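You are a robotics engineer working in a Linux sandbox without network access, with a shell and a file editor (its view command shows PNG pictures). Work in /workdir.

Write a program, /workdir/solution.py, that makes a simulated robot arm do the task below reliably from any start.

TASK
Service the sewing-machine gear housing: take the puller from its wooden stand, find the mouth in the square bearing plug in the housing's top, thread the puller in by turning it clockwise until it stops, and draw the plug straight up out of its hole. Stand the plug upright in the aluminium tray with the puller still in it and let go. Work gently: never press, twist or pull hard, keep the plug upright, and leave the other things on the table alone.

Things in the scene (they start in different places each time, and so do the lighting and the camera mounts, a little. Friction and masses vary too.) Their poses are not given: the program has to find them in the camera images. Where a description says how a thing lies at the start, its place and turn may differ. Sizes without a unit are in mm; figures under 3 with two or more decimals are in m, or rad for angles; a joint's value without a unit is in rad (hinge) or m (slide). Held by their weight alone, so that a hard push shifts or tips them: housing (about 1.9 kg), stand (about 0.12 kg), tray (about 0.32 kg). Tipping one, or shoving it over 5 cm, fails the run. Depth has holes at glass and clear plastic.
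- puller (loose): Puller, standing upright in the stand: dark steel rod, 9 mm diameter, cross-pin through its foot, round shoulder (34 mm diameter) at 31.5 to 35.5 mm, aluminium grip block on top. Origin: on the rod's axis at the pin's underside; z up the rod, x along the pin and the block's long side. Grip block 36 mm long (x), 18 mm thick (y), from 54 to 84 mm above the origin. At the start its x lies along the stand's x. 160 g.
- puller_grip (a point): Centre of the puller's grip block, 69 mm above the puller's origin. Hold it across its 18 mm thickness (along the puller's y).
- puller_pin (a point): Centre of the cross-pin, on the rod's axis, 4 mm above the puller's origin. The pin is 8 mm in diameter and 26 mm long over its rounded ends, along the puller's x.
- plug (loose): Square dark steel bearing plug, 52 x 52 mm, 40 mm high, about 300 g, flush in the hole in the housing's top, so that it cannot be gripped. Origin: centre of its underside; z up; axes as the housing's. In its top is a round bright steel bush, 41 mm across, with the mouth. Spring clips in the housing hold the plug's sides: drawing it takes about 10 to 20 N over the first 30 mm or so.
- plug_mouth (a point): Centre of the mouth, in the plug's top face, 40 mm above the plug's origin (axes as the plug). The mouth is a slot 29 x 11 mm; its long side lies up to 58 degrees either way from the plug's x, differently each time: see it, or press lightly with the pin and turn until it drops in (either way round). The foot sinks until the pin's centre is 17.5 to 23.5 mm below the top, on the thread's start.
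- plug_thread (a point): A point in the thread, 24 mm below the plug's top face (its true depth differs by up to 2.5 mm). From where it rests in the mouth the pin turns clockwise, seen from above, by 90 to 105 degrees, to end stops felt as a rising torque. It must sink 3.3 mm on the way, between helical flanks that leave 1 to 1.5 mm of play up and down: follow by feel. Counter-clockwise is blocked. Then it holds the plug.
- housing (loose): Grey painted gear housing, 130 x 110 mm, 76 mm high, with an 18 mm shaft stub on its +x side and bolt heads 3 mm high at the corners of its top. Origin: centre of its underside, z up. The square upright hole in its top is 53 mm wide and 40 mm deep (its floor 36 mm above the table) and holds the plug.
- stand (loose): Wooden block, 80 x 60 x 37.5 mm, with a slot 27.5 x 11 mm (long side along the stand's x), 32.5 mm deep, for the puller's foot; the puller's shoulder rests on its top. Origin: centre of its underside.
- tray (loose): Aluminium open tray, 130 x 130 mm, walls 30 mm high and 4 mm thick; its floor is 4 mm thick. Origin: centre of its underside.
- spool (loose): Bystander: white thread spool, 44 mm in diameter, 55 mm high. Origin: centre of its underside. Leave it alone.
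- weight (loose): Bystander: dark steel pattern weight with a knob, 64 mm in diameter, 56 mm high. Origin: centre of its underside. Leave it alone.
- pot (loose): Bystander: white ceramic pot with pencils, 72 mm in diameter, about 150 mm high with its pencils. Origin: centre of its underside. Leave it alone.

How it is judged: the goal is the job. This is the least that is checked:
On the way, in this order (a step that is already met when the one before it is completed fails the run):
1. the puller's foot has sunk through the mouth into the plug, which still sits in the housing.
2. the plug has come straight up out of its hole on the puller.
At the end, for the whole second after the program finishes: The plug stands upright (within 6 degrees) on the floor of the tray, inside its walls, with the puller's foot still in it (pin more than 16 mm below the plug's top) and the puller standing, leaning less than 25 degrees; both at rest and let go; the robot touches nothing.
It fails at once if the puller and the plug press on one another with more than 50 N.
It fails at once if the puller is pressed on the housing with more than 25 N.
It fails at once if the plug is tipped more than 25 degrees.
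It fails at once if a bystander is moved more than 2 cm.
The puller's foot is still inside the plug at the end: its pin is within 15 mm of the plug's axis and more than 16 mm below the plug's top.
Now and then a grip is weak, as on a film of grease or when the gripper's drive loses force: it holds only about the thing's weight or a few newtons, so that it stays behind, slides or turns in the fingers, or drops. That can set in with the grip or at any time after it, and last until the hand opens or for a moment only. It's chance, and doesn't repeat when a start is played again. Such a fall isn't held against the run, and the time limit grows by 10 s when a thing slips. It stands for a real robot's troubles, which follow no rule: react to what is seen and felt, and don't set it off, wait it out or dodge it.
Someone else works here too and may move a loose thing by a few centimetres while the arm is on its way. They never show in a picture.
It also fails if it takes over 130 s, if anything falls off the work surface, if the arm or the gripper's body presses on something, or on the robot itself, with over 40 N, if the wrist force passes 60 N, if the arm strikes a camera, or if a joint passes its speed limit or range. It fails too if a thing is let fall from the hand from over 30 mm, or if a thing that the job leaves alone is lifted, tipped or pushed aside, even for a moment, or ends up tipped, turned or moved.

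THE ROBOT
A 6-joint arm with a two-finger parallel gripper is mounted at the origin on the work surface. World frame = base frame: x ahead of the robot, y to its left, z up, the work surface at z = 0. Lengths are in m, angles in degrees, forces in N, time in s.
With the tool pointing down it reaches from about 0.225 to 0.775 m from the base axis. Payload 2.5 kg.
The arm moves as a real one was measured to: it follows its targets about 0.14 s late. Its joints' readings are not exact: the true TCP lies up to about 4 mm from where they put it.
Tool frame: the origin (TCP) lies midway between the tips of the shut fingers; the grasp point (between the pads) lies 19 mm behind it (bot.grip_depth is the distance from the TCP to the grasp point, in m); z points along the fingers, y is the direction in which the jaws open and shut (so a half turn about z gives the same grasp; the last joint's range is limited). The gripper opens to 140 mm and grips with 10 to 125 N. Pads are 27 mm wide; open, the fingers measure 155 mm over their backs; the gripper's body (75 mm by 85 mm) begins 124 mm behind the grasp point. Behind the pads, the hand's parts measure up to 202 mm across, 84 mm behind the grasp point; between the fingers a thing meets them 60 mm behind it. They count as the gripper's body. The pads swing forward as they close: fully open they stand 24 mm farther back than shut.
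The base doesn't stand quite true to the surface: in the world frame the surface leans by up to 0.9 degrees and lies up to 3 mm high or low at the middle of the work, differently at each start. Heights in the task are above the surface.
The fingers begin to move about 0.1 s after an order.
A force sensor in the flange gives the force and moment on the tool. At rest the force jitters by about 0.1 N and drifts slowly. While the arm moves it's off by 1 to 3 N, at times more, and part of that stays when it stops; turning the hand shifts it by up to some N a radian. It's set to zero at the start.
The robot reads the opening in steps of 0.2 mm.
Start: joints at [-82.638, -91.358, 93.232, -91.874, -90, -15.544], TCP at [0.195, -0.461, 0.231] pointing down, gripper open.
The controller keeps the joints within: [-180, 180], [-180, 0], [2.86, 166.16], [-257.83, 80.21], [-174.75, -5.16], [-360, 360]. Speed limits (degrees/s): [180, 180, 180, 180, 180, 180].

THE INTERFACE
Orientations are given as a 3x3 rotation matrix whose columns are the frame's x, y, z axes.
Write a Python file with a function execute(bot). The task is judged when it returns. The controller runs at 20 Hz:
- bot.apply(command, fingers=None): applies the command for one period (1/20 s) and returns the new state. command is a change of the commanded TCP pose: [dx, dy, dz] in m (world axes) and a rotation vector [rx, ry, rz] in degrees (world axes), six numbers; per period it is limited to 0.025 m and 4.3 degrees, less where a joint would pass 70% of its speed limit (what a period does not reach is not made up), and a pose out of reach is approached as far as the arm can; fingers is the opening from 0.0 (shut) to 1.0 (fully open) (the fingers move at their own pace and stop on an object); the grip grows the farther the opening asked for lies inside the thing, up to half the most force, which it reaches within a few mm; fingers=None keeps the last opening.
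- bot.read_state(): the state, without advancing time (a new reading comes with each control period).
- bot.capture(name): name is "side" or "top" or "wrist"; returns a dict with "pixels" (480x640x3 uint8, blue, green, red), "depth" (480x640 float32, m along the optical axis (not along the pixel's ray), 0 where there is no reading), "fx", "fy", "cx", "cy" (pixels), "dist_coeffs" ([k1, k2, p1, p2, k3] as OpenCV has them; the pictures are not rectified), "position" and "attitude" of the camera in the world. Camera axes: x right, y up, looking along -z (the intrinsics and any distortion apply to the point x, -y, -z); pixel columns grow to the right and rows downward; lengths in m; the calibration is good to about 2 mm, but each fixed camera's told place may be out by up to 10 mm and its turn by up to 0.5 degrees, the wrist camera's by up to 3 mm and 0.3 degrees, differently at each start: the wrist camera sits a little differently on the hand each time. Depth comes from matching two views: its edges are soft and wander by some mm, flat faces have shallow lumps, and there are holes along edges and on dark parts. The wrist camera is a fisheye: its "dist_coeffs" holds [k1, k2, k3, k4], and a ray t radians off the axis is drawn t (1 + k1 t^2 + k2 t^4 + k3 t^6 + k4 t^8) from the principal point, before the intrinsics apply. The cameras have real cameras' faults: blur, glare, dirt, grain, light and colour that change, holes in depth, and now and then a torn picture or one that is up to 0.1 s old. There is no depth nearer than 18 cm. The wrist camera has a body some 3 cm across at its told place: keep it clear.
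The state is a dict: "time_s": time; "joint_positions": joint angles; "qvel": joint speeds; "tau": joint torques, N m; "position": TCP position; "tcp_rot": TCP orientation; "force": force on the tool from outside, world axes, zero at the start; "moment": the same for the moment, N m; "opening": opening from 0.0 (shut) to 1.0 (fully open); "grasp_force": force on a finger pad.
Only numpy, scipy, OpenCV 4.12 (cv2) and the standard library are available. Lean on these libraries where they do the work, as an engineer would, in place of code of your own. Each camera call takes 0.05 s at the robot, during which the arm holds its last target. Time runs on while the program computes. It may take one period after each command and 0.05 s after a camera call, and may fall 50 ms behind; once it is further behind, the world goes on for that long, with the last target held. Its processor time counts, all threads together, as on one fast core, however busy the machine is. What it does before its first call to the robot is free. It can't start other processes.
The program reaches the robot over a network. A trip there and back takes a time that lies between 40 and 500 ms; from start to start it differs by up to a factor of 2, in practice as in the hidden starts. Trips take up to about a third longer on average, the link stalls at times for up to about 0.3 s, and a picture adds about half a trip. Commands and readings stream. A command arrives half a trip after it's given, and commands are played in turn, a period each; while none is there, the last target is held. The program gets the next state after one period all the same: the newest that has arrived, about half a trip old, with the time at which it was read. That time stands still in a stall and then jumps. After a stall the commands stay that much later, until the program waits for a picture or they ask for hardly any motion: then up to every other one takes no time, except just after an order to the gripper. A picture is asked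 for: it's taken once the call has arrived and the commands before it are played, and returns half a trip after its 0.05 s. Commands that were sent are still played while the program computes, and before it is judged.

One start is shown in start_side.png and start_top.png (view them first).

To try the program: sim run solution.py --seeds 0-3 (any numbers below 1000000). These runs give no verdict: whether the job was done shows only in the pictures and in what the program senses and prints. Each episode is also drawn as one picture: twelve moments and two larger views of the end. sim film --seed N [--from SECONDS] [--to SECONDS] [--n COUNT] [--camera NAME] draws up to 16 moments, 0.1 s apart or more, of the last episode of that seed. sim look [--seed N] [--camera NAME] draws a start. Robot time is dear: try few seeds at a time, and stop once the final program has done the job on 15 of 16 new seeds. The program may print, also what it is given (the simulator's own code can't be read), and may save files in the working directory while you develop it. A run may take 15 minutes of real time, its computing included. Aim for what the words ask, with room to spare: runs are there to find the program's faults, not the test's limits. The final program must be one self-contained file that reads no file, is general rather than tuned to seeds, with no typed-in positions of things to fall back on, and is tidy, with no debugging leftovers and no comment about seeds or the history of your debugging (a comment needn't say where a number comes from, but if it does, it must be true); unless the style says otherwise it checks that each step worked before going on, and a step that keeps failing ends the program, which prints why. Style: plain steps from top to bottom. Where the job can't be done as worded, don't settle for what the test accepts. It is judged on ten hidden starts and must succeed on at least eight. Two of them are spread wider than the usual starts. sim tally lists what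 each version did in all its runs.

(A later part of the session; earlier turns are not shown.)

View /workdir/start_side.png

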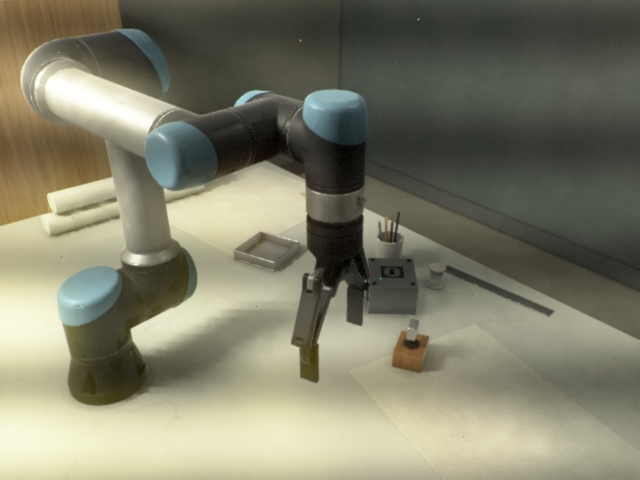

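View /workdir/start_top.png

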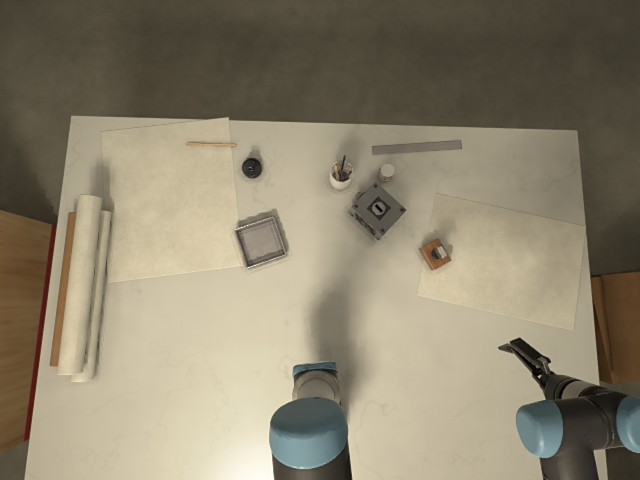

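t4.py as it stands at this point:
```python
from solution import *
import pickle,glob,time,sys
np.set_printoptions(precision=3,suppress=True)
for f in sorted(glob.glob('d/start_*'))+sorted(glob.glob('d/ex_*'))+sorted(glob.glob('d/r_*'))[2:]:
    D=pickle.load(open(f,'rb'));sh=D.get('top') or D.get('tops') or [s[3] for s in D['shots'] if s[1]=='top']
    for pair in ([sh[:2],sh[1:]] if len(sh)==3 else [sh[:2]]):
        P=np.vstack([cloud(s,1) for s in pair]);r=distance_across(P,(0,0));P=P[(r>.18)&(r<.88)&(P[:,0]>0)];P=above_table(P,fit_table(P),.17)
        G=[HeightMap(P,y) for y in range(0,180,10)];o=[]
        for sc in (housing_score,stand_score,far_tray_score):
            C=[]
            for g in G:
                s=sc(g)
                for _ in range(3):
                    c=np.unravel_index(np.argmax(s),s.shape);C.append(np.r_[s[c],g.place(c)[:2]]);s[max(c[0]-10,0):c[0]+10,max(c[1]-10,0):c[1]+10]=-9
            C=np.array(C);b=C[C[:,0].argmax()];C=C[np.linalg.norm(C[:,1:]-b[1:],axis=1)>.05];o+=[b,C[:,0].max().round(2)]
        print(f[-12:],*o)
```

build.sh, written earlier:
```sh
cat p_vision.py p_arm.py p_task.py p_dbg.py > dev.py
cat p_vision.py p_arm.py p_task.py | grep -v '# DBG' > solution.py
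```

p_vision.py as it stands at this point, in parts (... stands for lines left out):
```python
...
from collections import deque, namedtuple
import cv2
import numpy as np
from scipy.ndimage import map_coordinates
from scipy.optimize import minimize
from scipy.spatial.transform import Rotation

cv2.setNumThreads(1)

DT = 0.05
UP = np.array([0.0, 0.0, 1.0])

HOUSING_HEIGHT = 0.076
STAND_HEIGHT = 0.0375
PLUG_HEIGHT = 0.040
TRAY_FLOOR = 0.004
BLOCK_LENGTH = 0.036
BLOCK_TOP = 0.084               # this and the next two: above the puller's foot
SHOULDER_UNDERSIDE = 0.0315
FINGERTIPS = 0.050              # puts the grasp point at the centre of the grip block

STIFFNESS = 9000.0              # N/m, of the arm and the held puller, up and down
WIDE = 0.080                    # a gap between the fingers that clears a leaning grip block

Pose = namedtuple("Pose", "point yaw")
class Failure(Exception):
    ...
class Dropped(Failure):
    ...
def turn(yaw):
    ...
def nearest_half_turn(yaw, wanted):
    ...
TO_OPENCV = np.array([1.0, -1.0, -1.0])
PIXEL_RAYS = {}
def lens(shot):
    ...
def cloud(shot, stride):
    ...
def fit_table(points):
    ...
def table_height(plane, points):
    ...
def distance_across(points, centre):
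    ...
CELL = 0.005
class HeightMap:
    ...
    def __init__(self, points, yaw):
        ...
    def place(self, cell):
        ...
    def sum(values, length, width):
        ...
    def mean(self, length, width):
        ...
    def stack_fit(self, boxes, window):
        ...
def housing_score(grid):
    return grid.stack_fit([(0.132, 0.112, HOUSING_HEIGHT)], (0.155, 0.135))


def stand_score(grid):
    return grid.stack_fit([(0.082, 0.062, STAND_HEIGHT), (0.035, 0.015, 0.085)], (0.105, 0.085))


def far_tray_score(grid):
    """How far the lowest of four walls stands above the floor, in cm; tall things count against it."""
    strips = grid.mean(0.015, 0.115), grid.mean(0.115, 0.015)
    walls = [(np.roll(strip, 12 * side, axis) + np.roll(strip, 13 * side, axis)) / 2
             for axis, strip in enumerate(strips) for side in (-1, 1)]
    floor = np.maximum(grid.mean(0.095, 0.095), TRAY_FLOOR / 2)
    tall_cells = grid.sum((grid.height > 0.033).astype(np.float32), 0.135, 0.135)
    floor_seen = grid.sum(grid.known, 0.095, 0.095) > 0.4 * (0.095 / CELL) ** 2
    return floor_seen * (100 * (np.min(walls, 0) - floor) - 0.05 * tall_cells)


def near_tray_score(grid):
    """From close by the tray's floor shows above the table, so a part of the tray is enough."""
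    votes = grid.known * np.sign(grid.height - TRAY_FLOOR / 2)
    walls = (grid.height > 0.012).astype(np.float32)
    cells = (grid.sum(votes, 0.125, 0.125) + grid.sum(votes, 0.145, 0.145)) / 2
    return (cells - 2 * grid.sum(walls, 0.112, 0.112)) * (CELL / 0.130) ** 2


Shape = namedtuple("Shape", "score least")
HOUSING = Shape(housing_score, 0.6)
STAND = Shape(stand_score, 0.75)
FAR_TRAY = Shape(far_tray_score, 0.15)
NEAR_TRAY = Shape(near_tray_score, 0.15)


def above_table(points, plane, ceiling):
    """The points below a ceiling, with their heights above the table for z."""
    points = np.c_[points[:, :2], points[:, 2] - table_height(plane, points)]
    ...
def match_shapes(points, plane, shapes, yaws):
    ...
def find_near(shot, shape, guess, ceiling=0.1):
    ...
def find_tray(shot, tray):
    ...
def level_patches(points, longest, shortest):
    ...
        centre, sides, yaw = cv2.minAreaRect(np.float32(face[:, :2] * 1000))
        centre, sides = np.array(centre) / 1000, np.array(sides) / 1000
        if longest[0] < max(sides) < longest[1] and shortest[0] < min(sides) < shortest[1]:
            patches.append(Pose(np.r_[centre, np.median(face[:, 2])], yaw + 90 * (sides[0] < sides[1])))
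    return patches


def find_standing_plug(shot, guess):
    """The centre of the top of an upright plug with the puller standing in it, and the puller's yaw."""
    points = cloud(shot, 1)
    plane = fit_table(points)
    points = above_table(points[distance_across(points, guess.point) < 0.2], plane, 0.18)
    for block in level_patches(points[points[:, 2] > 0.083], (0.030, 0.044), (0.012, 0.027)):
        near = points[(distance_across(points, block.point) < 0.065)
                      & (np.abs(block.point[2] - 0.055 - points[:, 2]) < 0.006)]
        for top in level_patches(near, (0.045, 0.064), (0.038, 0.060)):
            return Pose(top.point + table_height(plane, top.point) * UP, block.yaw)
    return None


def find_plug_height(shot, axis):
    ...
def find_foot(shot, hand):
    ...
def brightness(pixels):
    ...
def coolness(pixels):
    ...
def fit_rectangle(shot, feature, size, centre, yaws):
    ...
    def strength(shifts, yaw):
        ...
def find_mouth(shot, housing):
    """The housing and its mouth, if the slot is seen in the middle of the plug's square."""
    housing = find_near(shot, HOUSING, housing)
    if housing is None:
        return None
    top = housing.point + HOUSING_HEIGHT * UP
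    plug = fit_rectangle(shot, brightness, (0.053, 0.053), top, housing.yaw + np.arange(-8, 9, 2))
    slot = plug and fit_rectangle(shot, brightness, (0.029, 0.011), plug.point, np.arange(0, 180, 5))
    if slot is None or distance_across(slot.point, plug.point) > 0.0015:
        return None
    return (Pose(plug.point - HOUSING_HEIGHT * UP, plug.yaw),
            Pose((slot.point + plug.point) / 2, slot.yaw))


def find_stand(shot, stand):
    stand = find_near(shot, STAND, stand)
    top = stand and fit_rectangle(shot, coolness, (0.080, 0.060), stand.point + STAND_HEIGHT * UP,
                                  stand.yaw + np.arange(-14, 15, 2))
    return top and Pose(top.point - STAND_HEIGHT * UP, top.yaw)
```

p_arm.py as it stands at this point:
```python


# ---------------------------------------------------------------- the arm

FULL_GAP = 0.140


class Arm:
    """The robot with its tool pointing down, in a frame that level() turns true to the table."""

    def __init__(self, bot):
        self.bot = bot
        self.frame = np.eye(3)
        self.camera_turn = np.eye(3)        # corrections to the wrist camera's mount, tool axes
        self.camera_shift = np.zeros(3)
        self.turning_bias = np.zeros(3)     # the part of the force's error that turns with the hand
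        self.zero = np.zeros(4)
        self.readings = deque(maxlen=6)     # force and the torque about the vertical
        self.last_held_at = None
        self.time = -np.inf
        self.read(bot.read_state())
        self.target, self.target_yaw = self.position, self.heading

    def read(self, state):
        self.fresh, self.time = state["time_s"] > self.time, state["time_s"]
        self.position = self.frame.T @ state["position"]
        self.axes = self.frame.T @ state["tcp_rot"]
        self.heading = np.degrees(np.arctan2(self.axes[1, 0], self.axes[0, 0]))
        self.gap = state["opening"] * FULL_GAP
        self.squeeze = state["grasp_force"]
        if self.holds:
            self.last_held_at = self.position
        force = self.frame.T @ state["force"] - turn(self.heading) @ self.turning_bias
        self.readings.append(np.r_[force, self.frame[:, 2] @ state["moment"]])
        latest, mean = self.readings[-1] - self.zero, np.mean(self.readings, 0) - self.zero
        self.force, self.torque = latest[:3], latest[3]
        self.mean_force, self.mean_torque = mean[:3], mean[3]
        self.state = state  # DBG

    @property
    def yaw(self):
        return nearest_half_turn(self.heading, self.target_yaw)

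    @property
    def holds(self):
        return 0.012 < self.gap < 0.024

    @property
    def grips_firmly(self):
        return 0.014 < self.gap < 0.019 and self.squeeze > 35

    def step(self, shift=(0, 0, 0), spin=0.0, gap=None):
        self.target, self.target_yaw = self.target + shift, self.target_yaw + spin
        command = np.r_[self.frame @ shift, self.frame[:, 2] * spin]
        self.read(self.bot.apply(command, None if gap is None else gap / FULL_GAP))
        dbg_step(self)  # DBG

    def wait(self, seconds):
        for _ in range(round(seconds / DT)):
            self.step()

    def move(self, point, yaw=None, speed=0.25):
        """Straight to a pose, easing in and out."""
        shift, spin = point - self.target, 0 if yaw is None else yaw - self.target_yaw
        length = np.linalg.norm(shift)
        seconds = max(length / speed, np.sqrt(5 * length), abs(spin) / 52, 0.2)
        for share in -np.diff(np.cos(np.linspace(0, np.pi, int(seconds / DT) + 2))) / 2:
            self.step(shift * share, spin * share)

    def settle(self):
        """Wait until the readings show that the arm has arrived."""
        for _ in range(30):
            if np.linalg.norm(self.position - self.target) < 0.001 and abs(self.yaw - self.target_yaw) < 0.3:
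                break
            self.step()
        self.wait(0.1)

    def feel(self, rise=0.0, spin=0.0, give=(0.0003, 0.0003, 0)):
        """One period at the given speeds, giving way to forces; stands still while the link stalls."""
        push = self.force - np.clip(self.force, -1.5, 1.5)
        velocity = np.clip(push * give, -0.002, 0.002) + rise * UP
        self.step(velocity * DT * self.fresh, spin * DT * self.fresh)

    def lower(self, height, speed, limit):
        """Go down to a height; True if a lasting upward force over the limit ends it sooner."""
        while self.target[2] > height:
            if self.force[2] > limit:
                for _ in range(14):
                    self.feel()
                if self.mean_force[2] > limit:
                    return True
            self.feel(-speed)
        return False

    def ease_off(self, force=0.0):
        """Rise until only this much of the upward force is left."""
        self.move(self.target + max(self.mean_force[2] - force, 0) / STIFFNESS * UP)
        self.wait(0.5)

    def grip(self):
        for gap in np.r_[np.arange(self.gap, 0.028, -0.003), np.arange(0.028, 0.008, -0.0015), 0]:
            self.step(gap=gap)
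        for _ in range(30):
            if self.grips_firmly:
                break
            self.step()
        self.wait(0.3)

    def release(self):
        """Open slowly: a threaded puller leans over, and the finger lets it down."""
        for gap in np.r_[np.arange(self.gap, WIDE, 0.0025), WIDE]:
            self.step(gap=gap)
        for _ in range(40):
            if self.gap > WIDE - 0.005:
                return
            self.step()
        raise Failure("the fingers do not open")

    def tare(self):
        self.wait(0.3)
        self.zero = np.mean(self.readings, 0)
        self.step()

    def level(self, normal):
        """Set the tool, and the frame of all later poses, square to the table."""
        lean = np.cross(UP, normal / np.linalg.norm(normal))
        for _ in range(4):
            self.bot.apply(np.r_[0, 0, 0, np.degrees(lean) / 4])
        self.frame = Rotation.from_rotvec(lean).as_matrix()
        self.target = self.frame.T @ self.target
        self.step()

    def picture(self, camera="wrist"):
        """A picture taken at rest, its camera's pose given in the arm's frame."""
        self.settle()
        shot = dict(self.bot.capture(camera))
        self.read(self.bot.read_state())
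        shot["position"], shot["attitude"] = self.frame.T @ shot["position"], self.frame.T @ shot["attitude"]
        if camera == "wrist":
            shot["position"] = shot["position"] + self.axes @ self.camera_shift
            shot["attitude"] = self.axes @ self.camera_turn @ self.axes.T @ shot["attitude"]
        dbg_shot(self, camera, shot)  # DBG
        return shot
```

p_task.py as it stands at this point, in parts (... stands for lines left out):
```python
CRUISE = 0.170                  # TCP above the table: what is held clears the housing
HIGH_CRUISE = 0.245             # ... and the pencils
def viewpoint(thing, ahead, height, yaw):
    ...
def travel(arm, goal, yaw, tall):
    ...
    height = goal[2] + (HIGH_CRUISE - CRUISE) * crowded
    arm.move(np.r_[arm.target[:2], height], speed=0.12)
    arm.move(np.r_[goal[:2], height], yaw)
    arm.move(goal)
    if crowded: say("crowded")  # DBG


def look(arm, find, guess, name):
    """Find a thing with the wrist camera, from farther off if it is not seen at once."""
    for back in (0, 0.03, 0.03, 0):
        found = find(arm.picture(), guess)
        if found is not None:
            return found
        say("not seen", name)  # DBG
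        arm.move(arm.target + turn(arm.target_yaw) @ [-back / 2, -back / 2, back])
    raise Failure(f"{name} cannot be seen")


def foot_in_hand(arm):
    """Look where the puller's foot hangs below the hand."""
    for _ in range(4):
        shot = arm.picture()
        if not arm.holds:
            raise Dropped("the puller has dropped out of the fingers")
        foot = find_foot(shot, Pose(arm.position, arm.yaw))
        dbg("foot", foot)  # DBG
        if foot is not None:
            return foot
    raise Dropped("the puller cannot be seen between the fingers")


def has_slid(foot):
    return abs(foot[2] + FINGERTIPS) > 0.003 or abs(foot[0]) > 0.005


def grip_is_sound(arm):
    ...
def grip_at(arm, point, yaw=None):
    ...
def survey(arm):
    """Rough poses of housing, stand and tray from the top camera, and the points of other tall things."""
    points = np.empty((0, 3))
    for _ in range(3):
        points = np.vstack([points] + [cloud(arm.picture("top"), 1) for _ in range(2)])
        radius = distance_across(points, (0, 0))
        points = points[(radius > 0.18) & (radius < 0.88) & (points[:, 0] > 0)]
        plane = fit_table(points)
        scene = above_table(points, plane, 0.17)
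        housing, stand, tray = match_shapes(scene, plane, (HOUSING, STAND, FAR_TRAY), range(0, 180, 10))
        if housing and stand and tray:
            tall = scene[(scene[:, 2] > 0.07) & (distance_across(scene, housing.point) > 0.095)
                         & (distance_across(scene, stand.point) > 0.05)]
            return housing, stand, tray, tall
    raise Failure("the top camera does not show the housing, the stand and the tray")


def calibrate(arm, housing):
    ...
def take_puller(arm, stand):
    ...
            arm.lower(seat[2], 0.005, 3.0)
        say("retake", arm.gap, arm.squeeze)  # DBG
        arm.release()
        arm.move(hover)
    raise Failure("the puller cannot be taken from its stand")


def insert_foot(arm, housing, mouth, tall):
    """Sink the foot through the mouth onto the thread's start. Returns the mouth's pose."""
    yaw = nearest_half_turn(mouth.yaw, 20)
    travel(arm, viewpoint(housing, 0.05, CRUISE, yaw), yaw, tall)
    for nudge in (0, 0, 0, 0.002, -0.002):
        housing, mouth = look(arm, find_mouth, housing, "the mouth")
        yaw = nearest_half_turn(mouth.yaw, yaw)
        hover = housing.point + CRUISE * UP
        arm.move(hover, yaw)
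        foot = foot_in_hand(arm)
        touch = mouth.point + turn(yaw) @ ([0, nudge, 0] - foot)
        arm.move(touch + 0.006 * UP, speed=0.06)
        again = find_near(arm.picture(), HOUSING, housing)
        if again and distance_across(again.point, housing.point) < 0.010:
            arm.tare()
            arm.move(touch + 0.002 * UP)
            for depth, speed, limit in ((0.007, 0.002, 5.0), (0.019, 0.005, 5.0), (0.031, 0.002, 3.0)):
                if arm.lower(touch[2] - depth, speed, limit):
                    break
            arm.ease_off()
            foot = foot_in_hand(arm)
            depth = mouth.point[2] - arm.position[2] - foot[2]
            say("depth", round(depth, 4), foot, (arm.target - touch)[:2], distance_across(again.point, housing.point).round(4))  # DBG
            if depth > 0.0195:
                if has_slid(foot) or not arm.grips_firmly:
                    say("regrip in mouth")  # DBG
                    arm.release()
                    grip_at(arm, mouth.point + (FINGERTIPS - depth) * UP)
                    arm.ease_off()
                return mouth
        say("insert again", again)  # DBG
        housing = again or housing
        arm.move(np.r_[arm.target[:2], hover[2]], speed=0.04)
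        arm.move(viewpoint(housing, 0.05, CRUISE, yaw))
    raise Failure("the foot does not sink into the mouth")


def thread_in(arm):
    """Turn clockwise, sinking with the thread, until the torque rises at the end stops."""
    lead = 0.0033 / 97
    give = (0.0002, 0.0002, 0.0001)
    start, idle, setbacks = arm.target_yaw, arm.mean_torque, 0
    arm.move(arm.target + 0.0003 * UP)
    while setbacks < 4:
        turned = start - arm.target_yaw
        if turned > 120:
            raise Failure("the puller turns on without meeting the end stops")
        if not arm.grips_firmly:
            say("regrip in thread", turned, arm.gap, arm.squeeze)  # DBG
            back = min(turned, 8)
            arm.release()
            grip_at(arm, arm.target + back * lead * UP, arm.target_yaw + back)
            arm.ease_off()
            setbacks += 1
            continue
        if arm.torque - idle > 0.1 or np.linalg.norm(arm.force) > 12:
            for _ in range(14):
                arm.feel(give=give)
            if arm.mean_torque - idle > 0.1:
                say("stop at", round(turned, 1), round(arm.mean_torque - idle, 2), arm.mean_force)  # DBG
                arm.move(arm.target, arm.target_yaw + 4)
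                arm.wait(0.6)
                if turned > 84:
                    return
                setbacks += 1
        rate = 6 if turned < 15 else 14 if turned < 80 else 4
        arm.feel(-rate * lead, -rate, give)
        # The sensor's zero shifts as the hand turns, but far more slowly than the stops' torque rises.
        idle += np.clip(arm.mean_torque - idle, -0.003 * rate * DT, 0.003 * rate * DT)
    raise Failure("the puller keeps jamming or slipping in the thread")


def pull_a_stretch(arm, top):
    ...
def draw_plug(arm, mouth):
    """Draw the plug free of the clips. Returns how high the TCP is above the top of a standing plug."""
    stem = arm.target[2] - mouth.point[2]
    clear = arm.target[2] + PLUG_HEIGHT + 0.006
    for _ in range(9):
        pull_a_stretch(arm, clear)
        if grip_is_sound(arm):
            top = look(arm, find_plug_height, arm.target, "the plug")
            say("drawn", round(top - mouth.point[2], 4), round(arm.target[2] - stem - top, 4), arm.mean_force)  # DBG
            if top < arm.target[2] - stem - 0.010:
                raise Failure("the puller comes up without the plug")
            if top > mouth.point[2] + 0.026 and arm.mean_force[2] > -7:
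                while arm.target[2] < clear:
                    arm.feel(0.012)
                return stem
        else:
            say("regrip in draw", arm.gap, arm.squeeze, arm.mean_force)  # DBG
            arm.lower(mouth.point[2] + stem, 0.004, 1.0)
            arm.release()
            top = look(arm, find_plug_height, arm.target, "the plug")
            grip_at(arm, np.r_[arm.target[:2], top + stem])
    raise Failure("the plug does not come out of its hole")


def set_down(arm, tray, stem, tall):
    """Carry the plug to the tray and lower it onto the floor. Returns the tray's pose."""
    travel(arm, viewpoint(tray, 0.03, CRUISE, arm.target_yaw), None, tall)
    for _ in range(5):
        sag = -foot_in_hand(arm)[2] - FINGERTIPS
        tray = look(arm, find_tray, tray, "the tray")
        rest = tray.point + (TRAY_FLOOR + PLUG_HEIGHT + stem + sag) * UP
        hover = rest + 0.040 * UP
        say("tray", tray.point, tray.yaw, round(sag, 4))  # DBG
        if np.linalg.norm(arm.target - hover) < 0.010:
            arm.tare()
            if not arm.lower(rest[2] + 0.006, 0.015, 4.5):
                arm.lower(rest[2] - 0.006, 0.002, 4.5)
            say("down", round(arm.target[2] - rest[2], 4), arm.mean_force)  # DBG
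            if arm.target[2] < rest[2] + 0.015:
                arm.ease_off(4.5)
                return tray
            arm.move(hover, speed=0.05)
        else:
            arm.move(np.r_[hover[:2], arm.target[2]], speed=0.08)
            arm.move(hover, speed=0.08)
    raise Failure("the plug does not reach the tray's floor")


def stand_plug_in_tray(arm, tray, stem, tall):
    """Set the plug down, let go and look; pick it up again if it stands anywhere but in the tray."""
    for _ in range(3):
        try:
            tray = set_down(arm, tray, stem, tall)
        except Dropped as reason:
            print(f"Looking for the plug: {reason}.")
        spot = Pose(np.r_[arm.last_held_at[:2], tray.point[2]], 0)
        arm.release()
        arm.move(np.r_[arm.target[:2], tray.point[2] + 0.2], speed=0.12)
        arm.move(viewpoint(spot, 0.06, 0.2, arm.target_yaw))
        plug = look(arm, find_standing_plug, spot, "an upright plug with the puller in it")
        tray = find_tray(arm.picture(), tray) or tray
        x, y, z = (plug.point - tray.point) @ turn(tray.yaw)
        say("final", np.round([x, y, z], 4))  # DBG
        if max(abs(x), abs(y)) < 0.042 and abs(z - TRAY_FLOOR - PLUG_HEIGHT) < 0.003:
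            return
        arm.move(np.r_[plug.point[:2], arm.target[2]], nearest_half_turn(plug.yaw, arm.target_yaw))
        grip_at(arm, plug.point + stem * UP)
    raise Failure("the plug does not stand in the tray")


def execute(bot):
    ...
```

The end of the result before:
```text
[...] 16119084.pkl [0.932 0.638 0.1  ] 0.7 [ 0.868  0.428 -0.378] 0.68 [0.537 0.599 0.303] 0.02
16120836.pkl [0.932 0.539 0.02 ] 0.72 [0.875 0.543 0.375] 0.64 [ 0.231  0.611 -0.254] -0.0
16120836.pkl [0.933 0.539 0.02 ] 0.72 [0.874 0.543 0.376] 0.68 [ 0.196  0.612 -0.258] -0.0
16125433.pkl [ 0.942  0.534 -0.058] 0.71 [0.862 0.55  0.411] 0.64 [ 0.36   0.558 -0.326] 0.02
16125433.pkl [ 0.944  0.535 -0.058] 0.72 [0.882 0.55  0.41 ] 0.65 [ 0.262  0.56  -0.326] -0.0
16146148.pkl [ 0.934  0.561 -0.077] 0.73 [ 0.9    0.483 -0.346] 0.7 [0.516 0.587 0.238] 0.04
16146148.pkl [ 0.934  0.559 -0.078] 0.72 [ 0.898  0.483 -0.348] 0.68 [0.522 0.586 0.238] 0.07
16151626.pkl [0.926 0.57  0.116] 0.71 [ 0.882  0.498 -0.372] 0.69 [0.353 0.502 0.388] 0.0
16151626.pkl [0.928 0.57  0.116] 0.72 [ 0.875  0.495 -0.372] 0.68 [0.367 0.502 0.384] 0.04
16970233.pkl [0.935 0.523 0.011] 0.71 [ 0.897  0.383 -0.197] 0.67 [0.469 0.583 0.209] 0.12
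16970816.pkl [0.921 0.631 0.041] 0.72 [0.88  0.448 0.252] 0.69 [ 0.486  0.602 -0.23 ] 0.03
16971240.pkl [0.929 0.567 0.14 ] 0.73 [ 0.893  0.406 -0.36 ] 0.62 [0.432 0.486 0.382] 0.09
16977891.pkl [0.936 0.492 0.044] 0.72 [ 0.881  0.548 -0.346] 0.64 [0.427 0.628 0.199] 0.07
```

```bash
cd /workdir; python3 - <<'E'
s=open('p_vision.py').read()
a=s.index('def far_tray_score');b=s.index('def near_tray_score')
s=s[:a]+'''def far_tray_score(grid):
    """From afar the walls show as four faint ridges; tall things among them count against it."""
    ridges = []
    for axis, strip in enumerate((grid.mean(0.015, 0.115), grid.mean(0.115, 0.015))):
        for side in (-1, 1):
            inside, near, far, outside = (np.roll(strip, side * cells, axis) for cells in (8, 12, 13, 17))
            ground = (inside + np.minimum(outside, inside)) / 2
            ridges.append(np.minimum(((near + far) / 2 - ground) / 0.006, 1))
    floor_seen = grid.sum(grid.known, 0.095, 0.095) > 0.4 * (0.095 / CELL) ** 2
    tall_cells = grid.sum((grid.height > 0.033).astype(np.float32), 0.135, 0.135)
    return floor_seen * (np.mean(ridges, 0) + np.min(ridges, 0)) / 2 - 0.05 * tall_cells


'''+s[b:]
open('p_vision.py','w').write(s)
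E
sh build.sh; python3 t4.py | sed 's/.*\[/[/'
```

```text
[ 1.     0.487 -0.261] 0.52
[ 1.     0.489 -0.26 ] 0.52
[0.967 0.599 0.303] 0.54
[0.995 0.599 0.303] 0.53
[ 0.802  0.607 -0.259] 0.45
[ 0.773  0.607 -0.259] 0.46
[ 0.962  0.562 -0.324] 0.39
[ 0.853  0.558 -0.32 ] 0.49
[1.    0.582 0.236] 0.42
[1.    0.582 0.236] 0.42
[0.963 0.497 0.384] 0.44
[0.967 0.497 0.385] 0.4
[1.    0.582 0.207] 0.41
[ 1.     0.602 -0.23 ] 0.47
[1.    0.484 0.376] 0.52
[1.    0.627 0.194] 0.43
```

```bash
cd /workdir; sed -i 's/Shape(far_tray_score, 0.15)/Shape(far_tray_score, 0.62)/' p_vision.py; sh build.sh; time sim run dev.py --seeds 0-3
```

```text
seed 0: ran (91.25 s, 1.06 s of it while the program computed)
  peaks (forces smoothed over 0.04 s; joint_speed as a share of its limit): {'wrist_N': 17.27, 'joint_speed': 0.54}
  printed:
    9.8 calib [ 0.0014 -0.0024 -0.    ] [-0.0047 -0.0054  1.    ]
    40.3 depth 0.0252 [ 0.      0.     -0.0516] [ 0. -0.] 0.0074
    54.5 stop at 102.5 0.23 [1.4632 0.5511 2.3449]
    64.3 drawn 0.0157 0.0046 [  1.7213  -0.4265 -15.7707]
    69.9 drawn 0.0312 0.0035 [ 0.0956  1.0767 -4.2441]
    73.7 tray [ 0.5508 -0.3238  0.0038] 15 0.0016
    76.3 tray [ 0.5527 -0.3206  0.0034] 15 0.0016
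    84.4 down -0.0021 [-1.5556  0.9502 10.0497]
    89.5 final [-0.0014 -0.001   0.0432]
    Done: the plug stands in the tray with the puller in it.
    LOG d/r_220380101.pkl t 89.4667
seed 1: ran (101.07 s, 1.09 s of it while the program computed)
  peaks (forces smoothed over 0.04 s; joint_speed as a share of its limit): {'wrist_N': 18.25, 'joint_speed': 0.47}
  printed:
    10.5 calib [ 0.001   0.0008 -0.    ] [0.0067 0.0008 1.    ]
    19.2 retake 0.017765000000000003 5.029899179935455
    50.5 depth 0.0256 [ 0.      0.     -0.0503] [-0. -0.] 0.0045
    64.8 stop at 103.0 0.19 [-1.1755 -1.2408  2.6957]
    74.6 drawn 0.0164 0.0039 [  1.7254  -0.4754 -16.8433]
    80.3 drawn 0.0329 0.0024 [-0.1401  0.5596 -3.9052]
    84.1 tray [0.6042 0.2847 0.0056] 75 0.0003
    86.8 tray [0.6012 0.2833 0.0056] 75 0.0004
    94.1 down -0.0016 [-1.4095 -1.1933 10.2971]
    99.2 final [0.     0.     0.0436]
    Done: the plug stands in the tray with the puller in it.
    LOG d/r_220404787.pkl t 99.2083
seed 2: ran (92.99 s, 0.91 s of it while the program computed)
  peaks (forces smoothed over 0.04 s; joint_speed as a share of its limit): {'wrist_N': 17.72, 'joint_speed': 0.67}; upsets: ['tray was moved 19 mm at 74.7 s']
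  printed:
    10.2 calib [ 0.0025 -0.0012  0.    ] [-0.0079 -0.0086  1.    ]
    41.8 depth 0.0273 [ 0.      0.     -0.0502] [-0.0001 -0.    ] 0.0025
    56.1 stop at 102.2 0.21 [0.0983 0.4686 2.7139]
    66.0 drawn 0.0167 0.0036 [  2.0036   0.0243 -17.064 ]
    71.6 drawn 0.0329 0.0023 [ 0.6748  0.4496 -4.5196]
    75.8 tray [ 0.6182 -0.2695 -0.005 ] 20 0.0002
    78.8 tray [ 0.6173 -0.2724 -0.0049] 25 0.0002
    85.8 down -0.001 [-2.4531  1.6293 10.6932]
    91.1 final [-0.001   0.0001  0.0438]
    Done: the plug stands in the tray with the puller in it.
    LOG d/r_220360757.pkl t 91.0833
seed 3: ran (92.0 s, 0.76 s of it while the program computed)
  peaks (forces smoothed over 0.04 s; joint_speed as a share of its limit): {'wrist_N': 16.3, 'joint_speed': 0.62}; upsets: ['tray was moved 25 mm at 2.5 s']
  printed:
    10.0 calib [-0.0004 -0.0014 -0.    ] [-0.0201 -0.0021  1.    ]
    40.6 depth 0.0268 [ 0.      0.     -0.0507] [-0.0001 -0.    ] 0.0032
    54.8 stop at 102.8 0.22 [0.1953 1.3633 2.4991]
    64.6 drawn 0.0168 0.0035 [  1.2564   0.5402 -14.9047]
    70.2 drawn 0.0321 0.0025 [-0.3348  0.8273 -4.1655]
    74.4 tray [ 0.4769 -0.2317 -0.0107] 80 0.0007
    77.2 tray [ 0.4786 -0.2344 -0.0107] 80 0.0007
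    84.8 down -0.0016 [-1.6     1.8204 12.1852]
    90.1 final [-0.0005 -0.0013  0.0437]
    Done: the plug stands in the tray with the puller in it.
    LOG d/r_220361728.pkl t 90.1333
seed 0 drawn, picture: /workdir/pics/film_16_0.png
seed 1 drawn, picture: /workdir/pics/film_16_1.png
seed 2 drawn, picture: /workdir/pics/film_16_2.png
seed 3 drawn, picture: /workdir/pics/film_16_3.png
4 run

real	5m8.377s
user	0m0.064s
sys	0m0.017s
```

```bash
cd /workdir; python3 plot.py d/r_220404787.pkl; cat > t5.py <<'E'
from dev import *
import dev,pickle,glob
for f in sorted(glob.glob('d/r_*'))[2:]:
    D=pickle.load(open(f,'rb'))
    for k,(tag,cam,t,s,p,y) in enumerate(D['shots']):
        if tag=='insert_foot/look': h,m=find_mouth(s,Pose(p+turn(y)@[.05,0,0],45))
        if tag=='insert_foot':
            print(f,[ (lambda r: r and round(distance_across(r.point,m.point+d)*1e3,1).item())(fit_rectangle(s,brightness,(.053,.053),m.point+d,[h.yaw])) for d in [np.zeros(3)]+[turn(a)@[.018,0,0] for a in range(0,360,45)]])
    print([t for t in D['txt'] if 'scores' in t])
E
python3 t5.py
```

View /workdir/p.png

View /workdir/pics/film_16_1.png

```text
d/r_220360757.pkl [0.2, 13.9, 17.8, 16.0, 18.1, 9.9, 18.2, 15.9, 17.9]
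['0.6 scores [0.93 0.87 0.75]', '9.8 scores [0.87]', '9.8 scores [0.88]', '12.6 scores [0.89]', '14.5 scores [0.87]', '24.1 scores [0.89]', '27.4 scores [0.91]', '75.8 scores [0.93]', '78.8 scores [0.63]', '91.1 scores [0.84]']
d/r_220361728.pkl [0.9, 10.9, 17.1, 13.6, 18.2, 14.2, 14.4, 15.7, 13.1]
['0.6 scores [0.94 0.86 0.99]', '9.7 scores [0.89]', '9.7 scores [0.88]', '12.4 scores [0.92]', '14.3 scores [0.87]', '23.3 scores [0.9]', '26.6 scores [0.9]', '74.4 scores [0.69]', '77.2 scores [0.64]', '90.1 scores [0.82]']
d/r_220380101.pkl [1.0, 9.1, 17.1, 16.4, 7.7, 10.0, 7.7, 15.7, 17.6]
['0.5 scores [0.95 0.88 0.99]', '9.3 scores [0.88]', '9.3 scores [0.88]', '12.3 scores [0.93]', '14.2 scores [0.89]', '23.6 scores [0.9]', '26.7 scores [0.88]', '73.7 scores [0.8]', '76.3 scores [0.61]', '89.5 scores [0.77]']
d/r_220404787.pkl [0.6, 12.7, 17.5, 8.8, 18.0, 10.2, 5.8, 9.7, 12.9]
['0.5 scores [0.94 0.87 1.  ]', '10.1 scores [0.86]', '10.1 scores [0.88]', '13.2 scores [0.9]', '15.0 scores [0.87]', '22.6 scores [0.9]', '24.4 scores [0.87]', '33.9 scores [0.9]', '37.2 scores [0.88]', '84.1 scores [0.86]', '86.8 scores [0.63]', '99.2 scores [0.83]']
```

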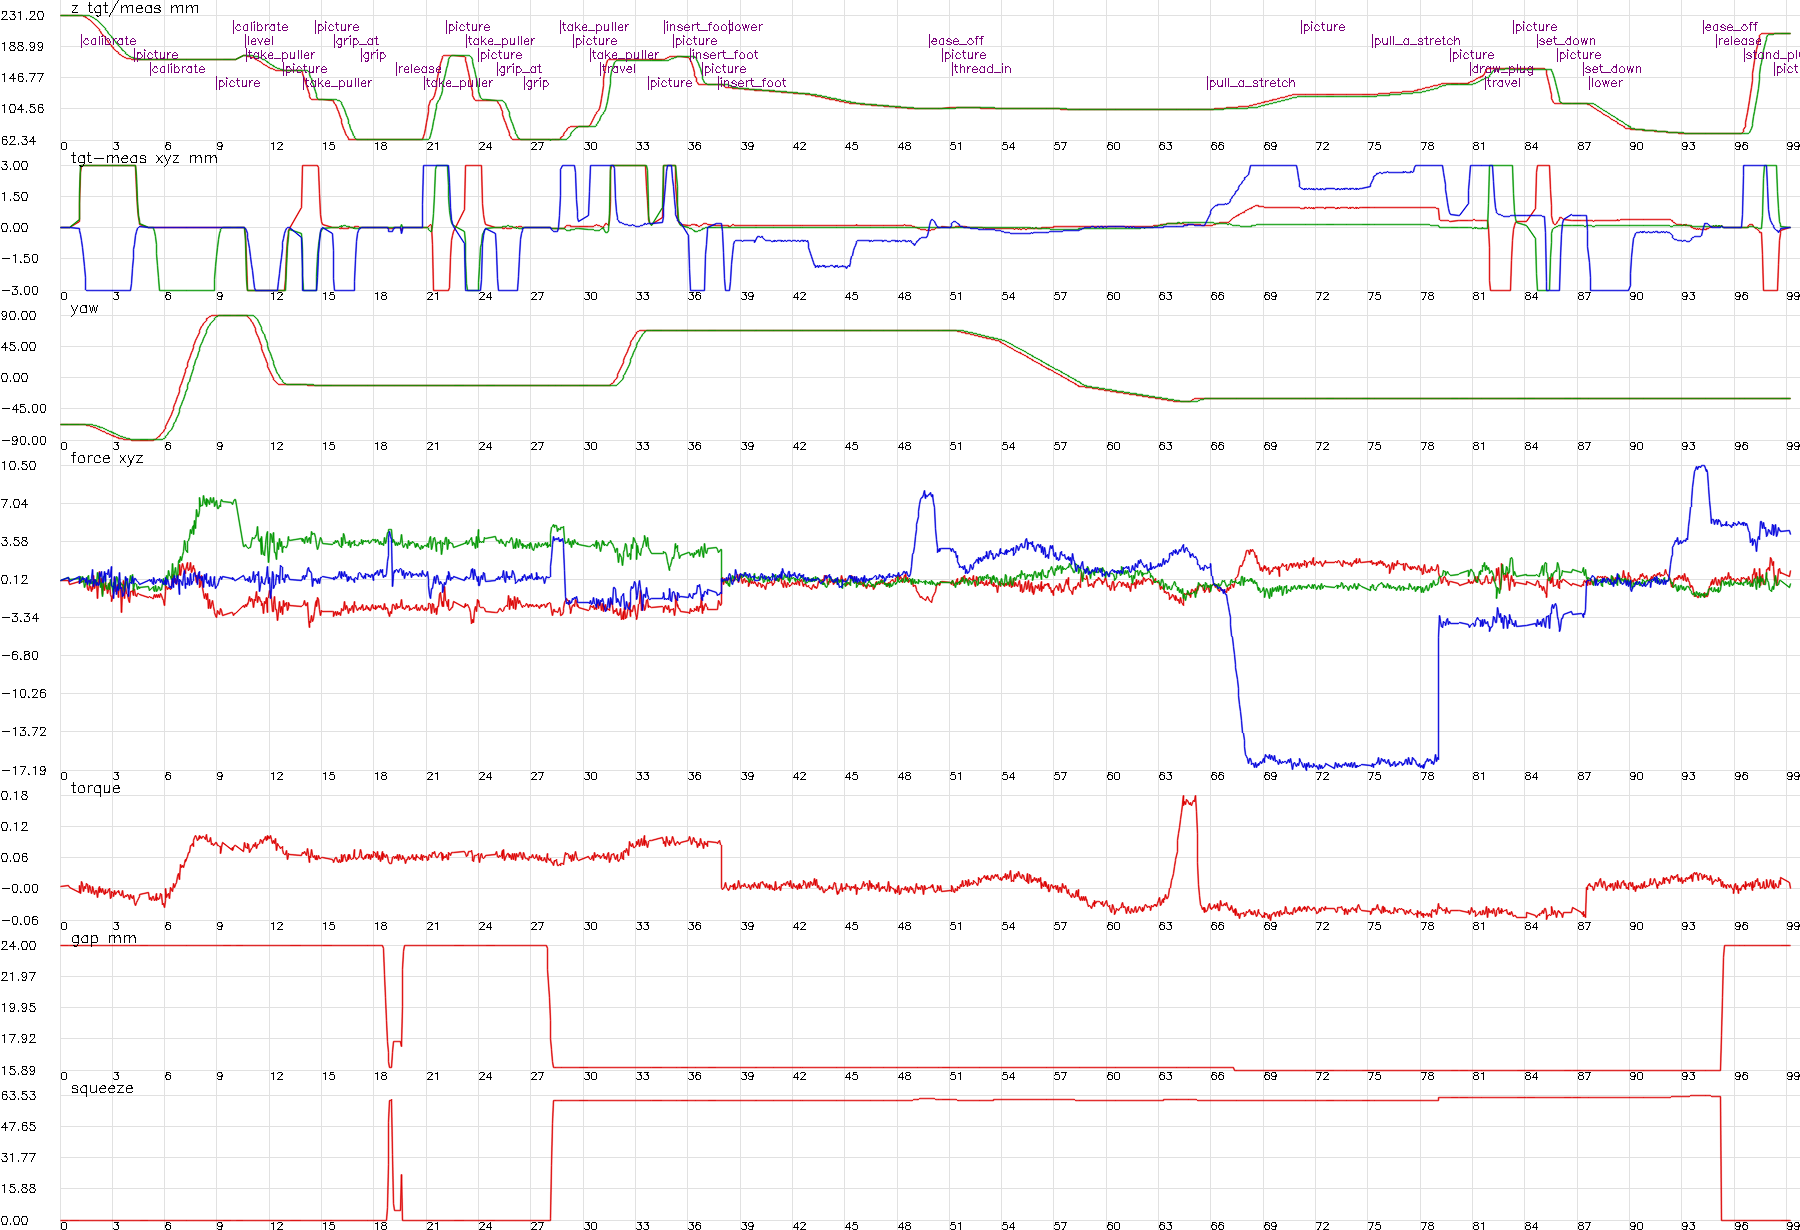

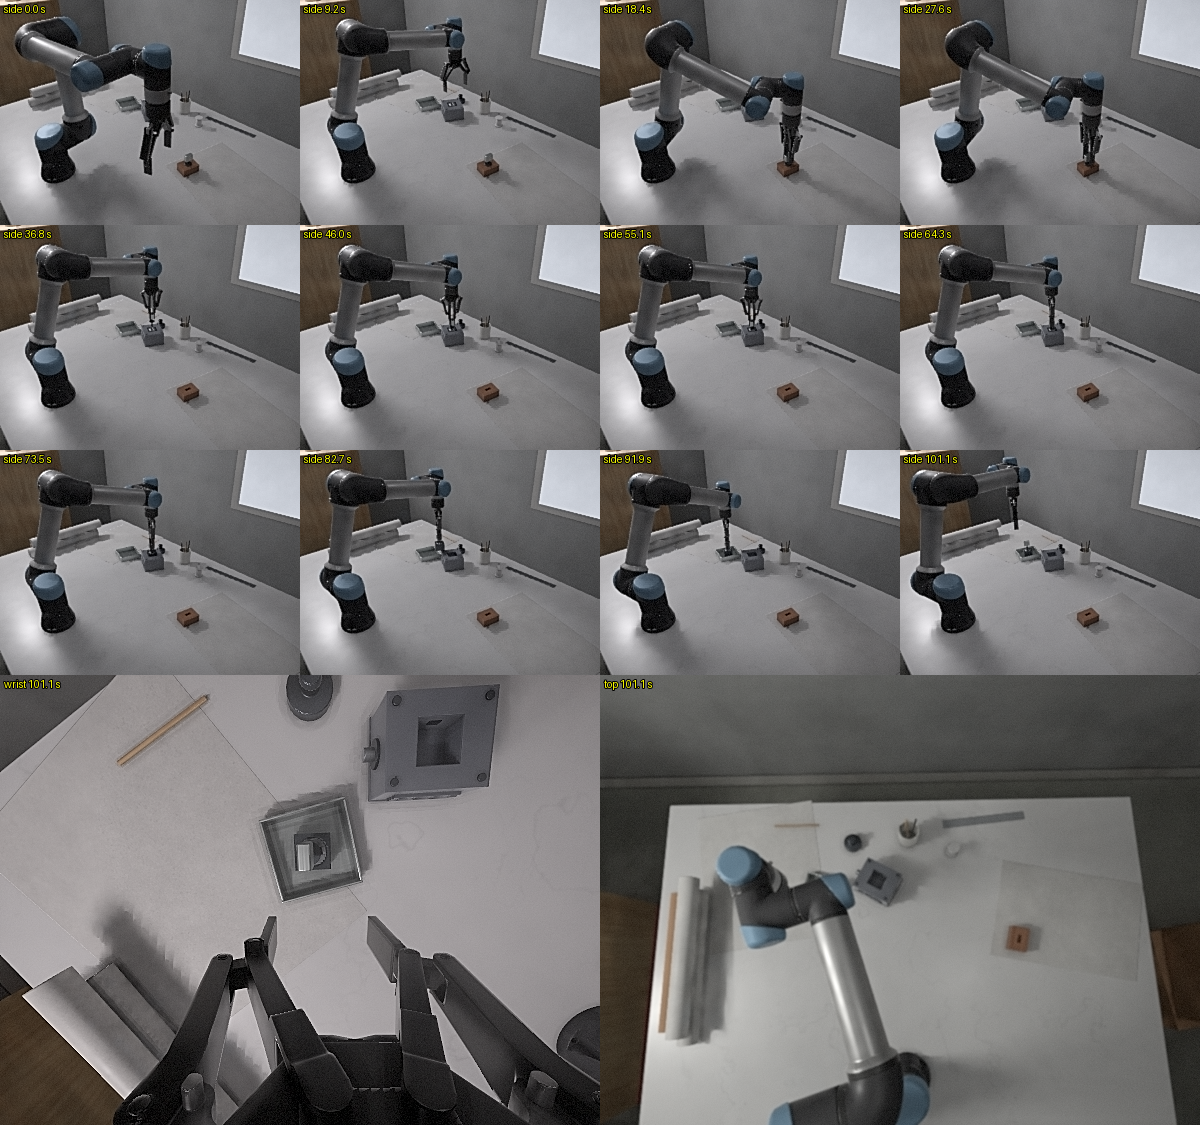

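```bash
cd /workdir; python3 - <<'E'
def rep(s,a,b):
    assert a in s,a
    return s.replace(a,b)
s=open('p_arm.py').read()
a=s.index('    def move(');b=s.index('    def feel(')
s=s[:a]+'''    def move(self, point, yaw=None, speed=0.25):
        """Straight to a pose within reach, easing in and out."""
        radius = distance_across(point, (0, 0))
        point = np.r_[point[:2] * np.clip(radius, *REACH) / radius, point[2]]
        shift, spin = point - self.target, 0 if yaw is None else yaw - self.target_yaw
        length = np.linalg.norm(shift)
        if length < 1e-6 and spin == 0:
            return
        swing = np.degrees(np.arctan2(point[1], point[0]) - np.arctan2(self.target[1], self.target[0]))
        seconds = max(length / speed, np.sqrt(5 * length), abs(spin) / 52, abs(spin - swing) / 60, 0.2)
        for share in -np.diff(np.cos(np.linspace(0, np.pi, int(seconds / DT) + 2))) / 2:
            self.step(shift * share, spin * share)

    def settle(self):
        """Wait until the readings show the arm at rest at its target."""
        for _ in range(40):
            before = self.position
            self.step()
            if (self.fresh and np.linalg.norm(self.position - before) < 0.0003
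                    and np.linalg.norm(self.position - self.target) < 0.0035
                    and abs(self.yaw - self.target_yaw) < 0.3):
                return

'''+s[b:]
s=rep(s,"FULL_GAP = 0.140\n","FULL_GAP = 0.140\nREACH = (0.24, 0.76)\n")
a=s.index('    def picture(')
s=s[:a]+'''    def capture(self, camera):
        shot = self.bot.capture(camera)
        self.read(self.bot.read_state())
        if camera == "top": dbg_shot(self, camera, shot)  # DBG
        return dict(shot, position=self.frame.T @ shot["position"], attitude=self.frame.T @ shot["attitude"])

    def picture(self):
        """A wrist picture taken at rest; it serves until the next command."""
        if self.shot is None:
            self.settle()
            self.shot = self.capture("wrist")
            self.shot["position"] += self.axes @ self.camera_shift
            self.shot["attitude"] = self.axes @ self.camera_turn @ self.axes.T @ self.shot["attitude"]
            dbg_shot(self, "wrist", self.shot)  # DBG
        return self.shot
'''
s=rep(s,"        self.last_held_at = None\n","        self.last_held_at = None\n        self.shot = None\n")
s=rep(s,"        command = np.r_","        self.shot = None\n        command = np.r_")
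open('p_arm.py','w').write(s)

s=open('p_vision.py').read()
s=rep(s,'''def find_stand(''','''def plug_is_at(shot, mouth, housing):
    """Whether the edges of the plug that the puller leaves in view are still in their place."""
    plug = fit_rectangle(shot, brightness, HOLE_SIZE, mouth.point, [housing.yaw])
    return plug is not None and distance_across(plug.point, mouth.point) < 0.004


def find_stand(''')
s=rep(s,"brightness, (0.053, 0.053), top","brightness, HOLE_SIZE, top")
s=rep(s,"STAND_HEIGHT = 0.0375\n","HOLE_SIZE = (0.053, 0.053)\nSTAND_HEIGHT = 0.0375\n")
s=rep(s,'''def find_standing_plug(shot, guess):''','''def upright_blocks(points):
    return level_patches(points, (0.030, 0.044), (0.012, 0.027))


def find_block_over(shot, mouth):
    """The top of the grip block of a puller whose foot has sunk into the mouth, or None."""
    points = cloud(shot, 1)
    near = points[(distance_across(points, mouth.point) < 0.05) & (points[:, 2] > mouth.point[2] + 0.04)
                  & (points[:, 2] < mouth.point[2] + 0.09)]
    return next((block for block in upright_blocks(near)
                 if block.point[2] - BLOCK_TOP < mouth.point[2] - LEAST_DEPTH), None)


def find_standing_plug(shot, guess):''')
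s=rep(s,"level_patches(points[points[:, 2] > 0.083], (0.030, 0.044), (0.012, 0.027))","upright_blocks(points[points[:, 2] > 0.083])")
s=rep(s,"TRAY_FLOOR = 0.004\n","TRAY_FLOOR = 0.004\nLEAST_DEPTH = 0.0195            # a foot on the thread's start is deeper than this in the mouth\n")
open('p_vision.py','w').write(s)

s=open('p_task.py').read()
s=rep(s,'arm.picture("top")','arm.capture("top")')
s=rep(s,'''    for back in (0, 0.03, 0.03, 0):
        found = find(arm.picture(), guess)
        if found is not None:
            return found
        say("not seen", name)  # DBG
        arm.move(arm.target + turn(arm.target_yaw) @ [-back / 2, -back / 2, back])
''','''    for back in (0, 0, retreat, retreat):
        arm.move(arm.target + back * UP)
        arm.move(arm.target + turn(arm.target_yaw) @ [-back / 2, -back / 2, 0])
        found = find(arm.picture(), guess)
        if found is not None:
            return found
        say("not seen", name)  # DBG
        arm.step()
''')
s=rep(s,"def look(arm, find, guess, name):","def look(arm, find, guess, name, retreat=0.03):")
s=s.replace('arm.target, "the plug")','arm.target, "the plug", retreat=0)')
s=rep(s,'''            return foot
''','''            return foot
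        arm.step()
''')
a=s.index('def insert_foot');b=s.index('def thread_in')
s=s[:a]+'''def sink_foot(arm, housing, mouth, nudge):
    """One try at lowering the foot into the mouth. Returns how deep it has got."""
    yaw = nearest_half_turn(mouth.yaw, arm.target_yaw)
    arm.move(mouth.point - turn(yaw) @ foot_in_hand(arm) + 0.007 * UP, yaw, speed=0.07)
    if not plug_is_at(arm.picture(), mouth, housing):
        say("housing moved")  # DBG
        return 0.0
    touch = mouth.point + turn(yaw) @ ([0, nudge, 0] - foot_in_hand(arm))
    arm.tare()
    arm.move(touch + 0.002 * UP)
    for depth, speed, limit in ((0.007, 0.002, 5.0), (0.019, 0.005, 5.0), (0.031, 0.002, 3.0)):
        if arm.lower(touch[2] - depth, speed, limit):
            break
    arm.ease_off()
    return mouth.point[2] - foot_in_hand(arm)[2] - arm.position[2]


def insert_foot(arm, housing, mouth, tall):
    """Rest the foot on the thread's start, with a sound grip on the puller. Returns the mouth's pose."""
    yaw = nearest_half_turn(mouth.yaw, 20)
    travel(arm, viewpoint(housing, 0.05, CRUISE, yaw), yaw, tall)
    for nudge in (0, 0, 0, 0.002, -0.002):
        housing, mouth = look(arm, find_mouth, housing, "the mouth")
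        try:
            depth = sink_foot(arm, housing, mouth, nudge)
        except Dropped as reason:
            print(f"Looking for it in the mouth: {reason}.")
            arm.release()
            back_off(arm, housing, 0.05, 0.185)
            block = look(arm, find_block_over, mouth, "a puller standing in the mouth", retreat=0)
            depth = mouth.point[2] + BLOCK_TOP - block.point[2]
            arm.move(np.r_[mouth.point[:2], arm.target[2]])
        say("depth", round(depth, 4), (arm.target - mouth.point)[:2])  # DBG
        if depth > LEAST_DEPTH:
            if not grip_is_sound(arm):
                say("regrip in mouth")  # DBG
                arm.release()
                grip_at(arm, mouth.point + (FINGERTIPS - depth) * UP)
                arm.ease_off()
            return mouth
        back_off(arm, housing, 0.05, CRUISE)
    raise Failure("the foot does not sink into the mouth")


'''+s[b:]
s=rep(s,'''def look(''','''def back_off(arm, thing, ahead, height):
    """Straight up, then across to a viewpoint."""
    goal = viewpoint(thing, ahead, height, arm.target_yaw)
    arm.move(np.r_[arm.target[:2], goal[2]], speed=0.08)
    arm.move(goal)


def look(''')
s=rep(s,'''        arm.move(np.r_[arm.target[:2], tray.point[2] + 0.2], speed=0.12)
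        arm.move(viewpoint(spot, 0.06, 0.2, arm.target_yaw))
''','''        back_off(arm, spot, 0.06, 0.2)
''')
s=rep(s,"14 if turned < 80 else 4","14 if turned < 84 else 4")
s=rep(s,"abs(foot[0]) > 0.005","abs(foot[0]) > 0.004")
s=rep(s,"rest[2] + 0.006, 0.015","rest[2] + 0.004, 0.015")
s=rep(s,"rest[2] - 0.006, 0.002","rest[2] - 0.008, 0.002")
open('p_task.py','w').write(s)
E
sh build.sh
cat > p_inject.py <<'E'

# test-only: loosen the fingers at a chosen moment; each episode takes the next free case
import os as _os
_execute2 = execute
class _Weak:
    def __init__(s, bot, case):
        s.b = bot; s.cases = list(case); s.n = 0; s.on = False; s.f = 1.0; s.mask = 0; s.capture = bot.capture
    def fix(s, st):
        if s.mask > 0 and 0.0155 < st['opening'] * .14 < 0.0195: st = dict(st, opening=0.016 / .14, grasp_force=61.)
        return st
    def read_state(s): return s.fix(s.b.read_state())
    def apply(s, c, fingers=None):
        if fingers is not None: s.f = fingers
        s.mask -= 1
        if s.on:
            s.left -= 1
            if s.grease: s.mask = 25
            if s.f * .14 > 0.02 or s.left <= 0: s.on = False; fingers = s.f
            else: fingers = None
        elif s.cases and _LOG and s.cases[0][0] in _LOG[-1][0]:
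            s.n += 1
            tag, at, gap, dur, s.grease = s.cases[0]
            if s.n * DT >= at:
                say('INJECT', s.cases.pop(0)); s.on = True; s.left = dur / DT; fingers = gap / .14; s.n = 0
        return s.fix(s.b.apply(c, fingers))
def execute(bot):
    for k, case in enumerate(_CASES):
        try: open('/workdir/d/lock%d' % k, 'x')
        except FileExistsError: continue
        return _execute2(_Weak(bot, case))
E
rm -f d/lock*; (cat dev.py p_inject.py; cat <<'E'
_CASES=[[('thread_in',6,.0179,99,False),('pull_a',3.5,.0179,99,True)],
 [('sink_foot/lower',1.5,.0190,99,True)],
 [('set_down/lower',0.5,.0190,0.4,False)]]
E
) > inj.py; time sim run inj.py --seeds 10-12
```

```text
seed 10: ran (96.08 s, 1.05 s of it while the program computed)
  peaks (forces smoothed over 0.04 s; joint_speed as a share of its limit): {'wrist_N': 18.23, 'joint_speed': 0.51}
  printed:
    9.7 calib [0.0018 0.0005 0.    ] [ 0.0048 -0.0032  1.    ]
    37.3 depth 0.0236 [-0.  0.]
    43.7 INJECT ('thread_in', 6, 0.0179, 99, False)
    44.1 regrip in thread 66.10000000000005 0.017952 3.1639355421066284
    56.2 stop at 102.2 0.19 [1.7885 0.1687 2.0312]
    60.6 INJECT ('pull_a', 3.5, 0.0179, 99, True)
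    61.5 regrip in draw 0.016 61.0 [-0.9984  0.3966 -4.6448]
    73.7 drawn 0.0228 0.0035 [  0.6662   0.355  -13.88  ]
    77.4 drawn 0.0317 0.0021 [ 0.2409  1.1469 -4.0516]
    80.9 tray [ 0.5001 -0.3621  0.0041] 75 0.0005
    82.8 tray [ 0.4966 -0.3637  0.0041] 75 0.0004
    89.2 down -0.0016 [-1.2596  0.5822 10.3882]
    94.2 final [-0.0004 -0.0004  0.0439]
    Done: the plug stands in the tray with the puller in it.
    LOG d/r_220840272.pkl t 94.225
seed 11: ran (88.08 s, 0.97 s of it while the program computed)
  peaks (forces smoothed over 0.04 s; joint_speed as a share of its limit): {'wrist_N': 18.27, 'joint_speed': 0.53}
  printed:
    8.9 calib [ 0.0023 -0.0012  0.    ] [-0.0105  0.0088  1.    ]
    27.2 INJECT ('sink_foot/lower', 1.5, 0.019, 99, True)
    39.4 depth 0.027 [-0.  0.]
    39.4 regrip in mouth
    57.8 stop at 103.4 0.24 [-1.0472  0.0745  1.6899]
    64.2 drawn 0.0169 0.0034 [  1.6728  -0.67   -16.2705]
    68.9 drawn 0.0317 0.0026 [ 0.0544  1.1846 -3.7162]
    72.3 tray [ 0.6242 -0.3057 -0.0087] 5 0.0006
    74.6 tray [ 0.6232 -0.308  -0.0087] 5 0.0005
    81.2 down -0.0007 [0.5027 0.4044 4.5674]
    86.2 final [0.0047 0.0043 0.0436]
    Done: the plug stands in the tray with the puller in it.
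    LOG d/r_220784336.pkl t 86.2333
seed 12: ran (100.02 s, 1.24 s of it while the program computed)
  peaks (forces smoothed over 0.04 s; joint_speed as a share of its limit): {'wrist_N': 30.98, 'joint_speed': 0.5}
  printed:
    10.1 calib [-0.001  -0.0012 -0.    ] [-0.0158  0.0071  1.    ]
    18.8 retake 0.017765000000000003 6.4370246976614
    49.5 depth 0.028 [-0.  0.]
    62.9 stop at 102.4 0.19 [-0.7056  0.6648  2.1176]
    67.0 regrip in draw 0.015333999999999999 65.81170320510864 [  0.9854   1.2885 -12.6486]
    79.1 drawn 0.0167 0.0038 [  0.9075   1.2206 -14.3633]
    83.9 drawn 0.032 0.0025 [-1.0723  0.8818 -3.4893]
    88.3 tray [ 0.486  -0.3935 -0.0014] 0 0.0012
    90.5 tray [ 0.4848 -0.3906 -0.0017] 0 0.0012
    91.7 INJECT ('set_down/lower', 0.5, 0.019, 0.4, False)
    92.9 down 0.026 [ 1.0455  6.2986 30.6917]
    Looking for the plug: the puller has dropped out of the fingers.
    98.2 final [0.0026 0.0041 0.0436]
    Done: the plug stands in the tray with the puller in it.
    LOG d/r_220851024.pkl t 98.1917
seed 10 drawn, picture: /workdir/pics/film_19_10.png
seed 11 drawn, picture: /workdir/pics/film_19_11.png
seed 12 drawn, picture: /workdir/pics/film_19_12.png
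3 run

real	6m13.334s
user	0m0.063s
sys	0m0.001s
```

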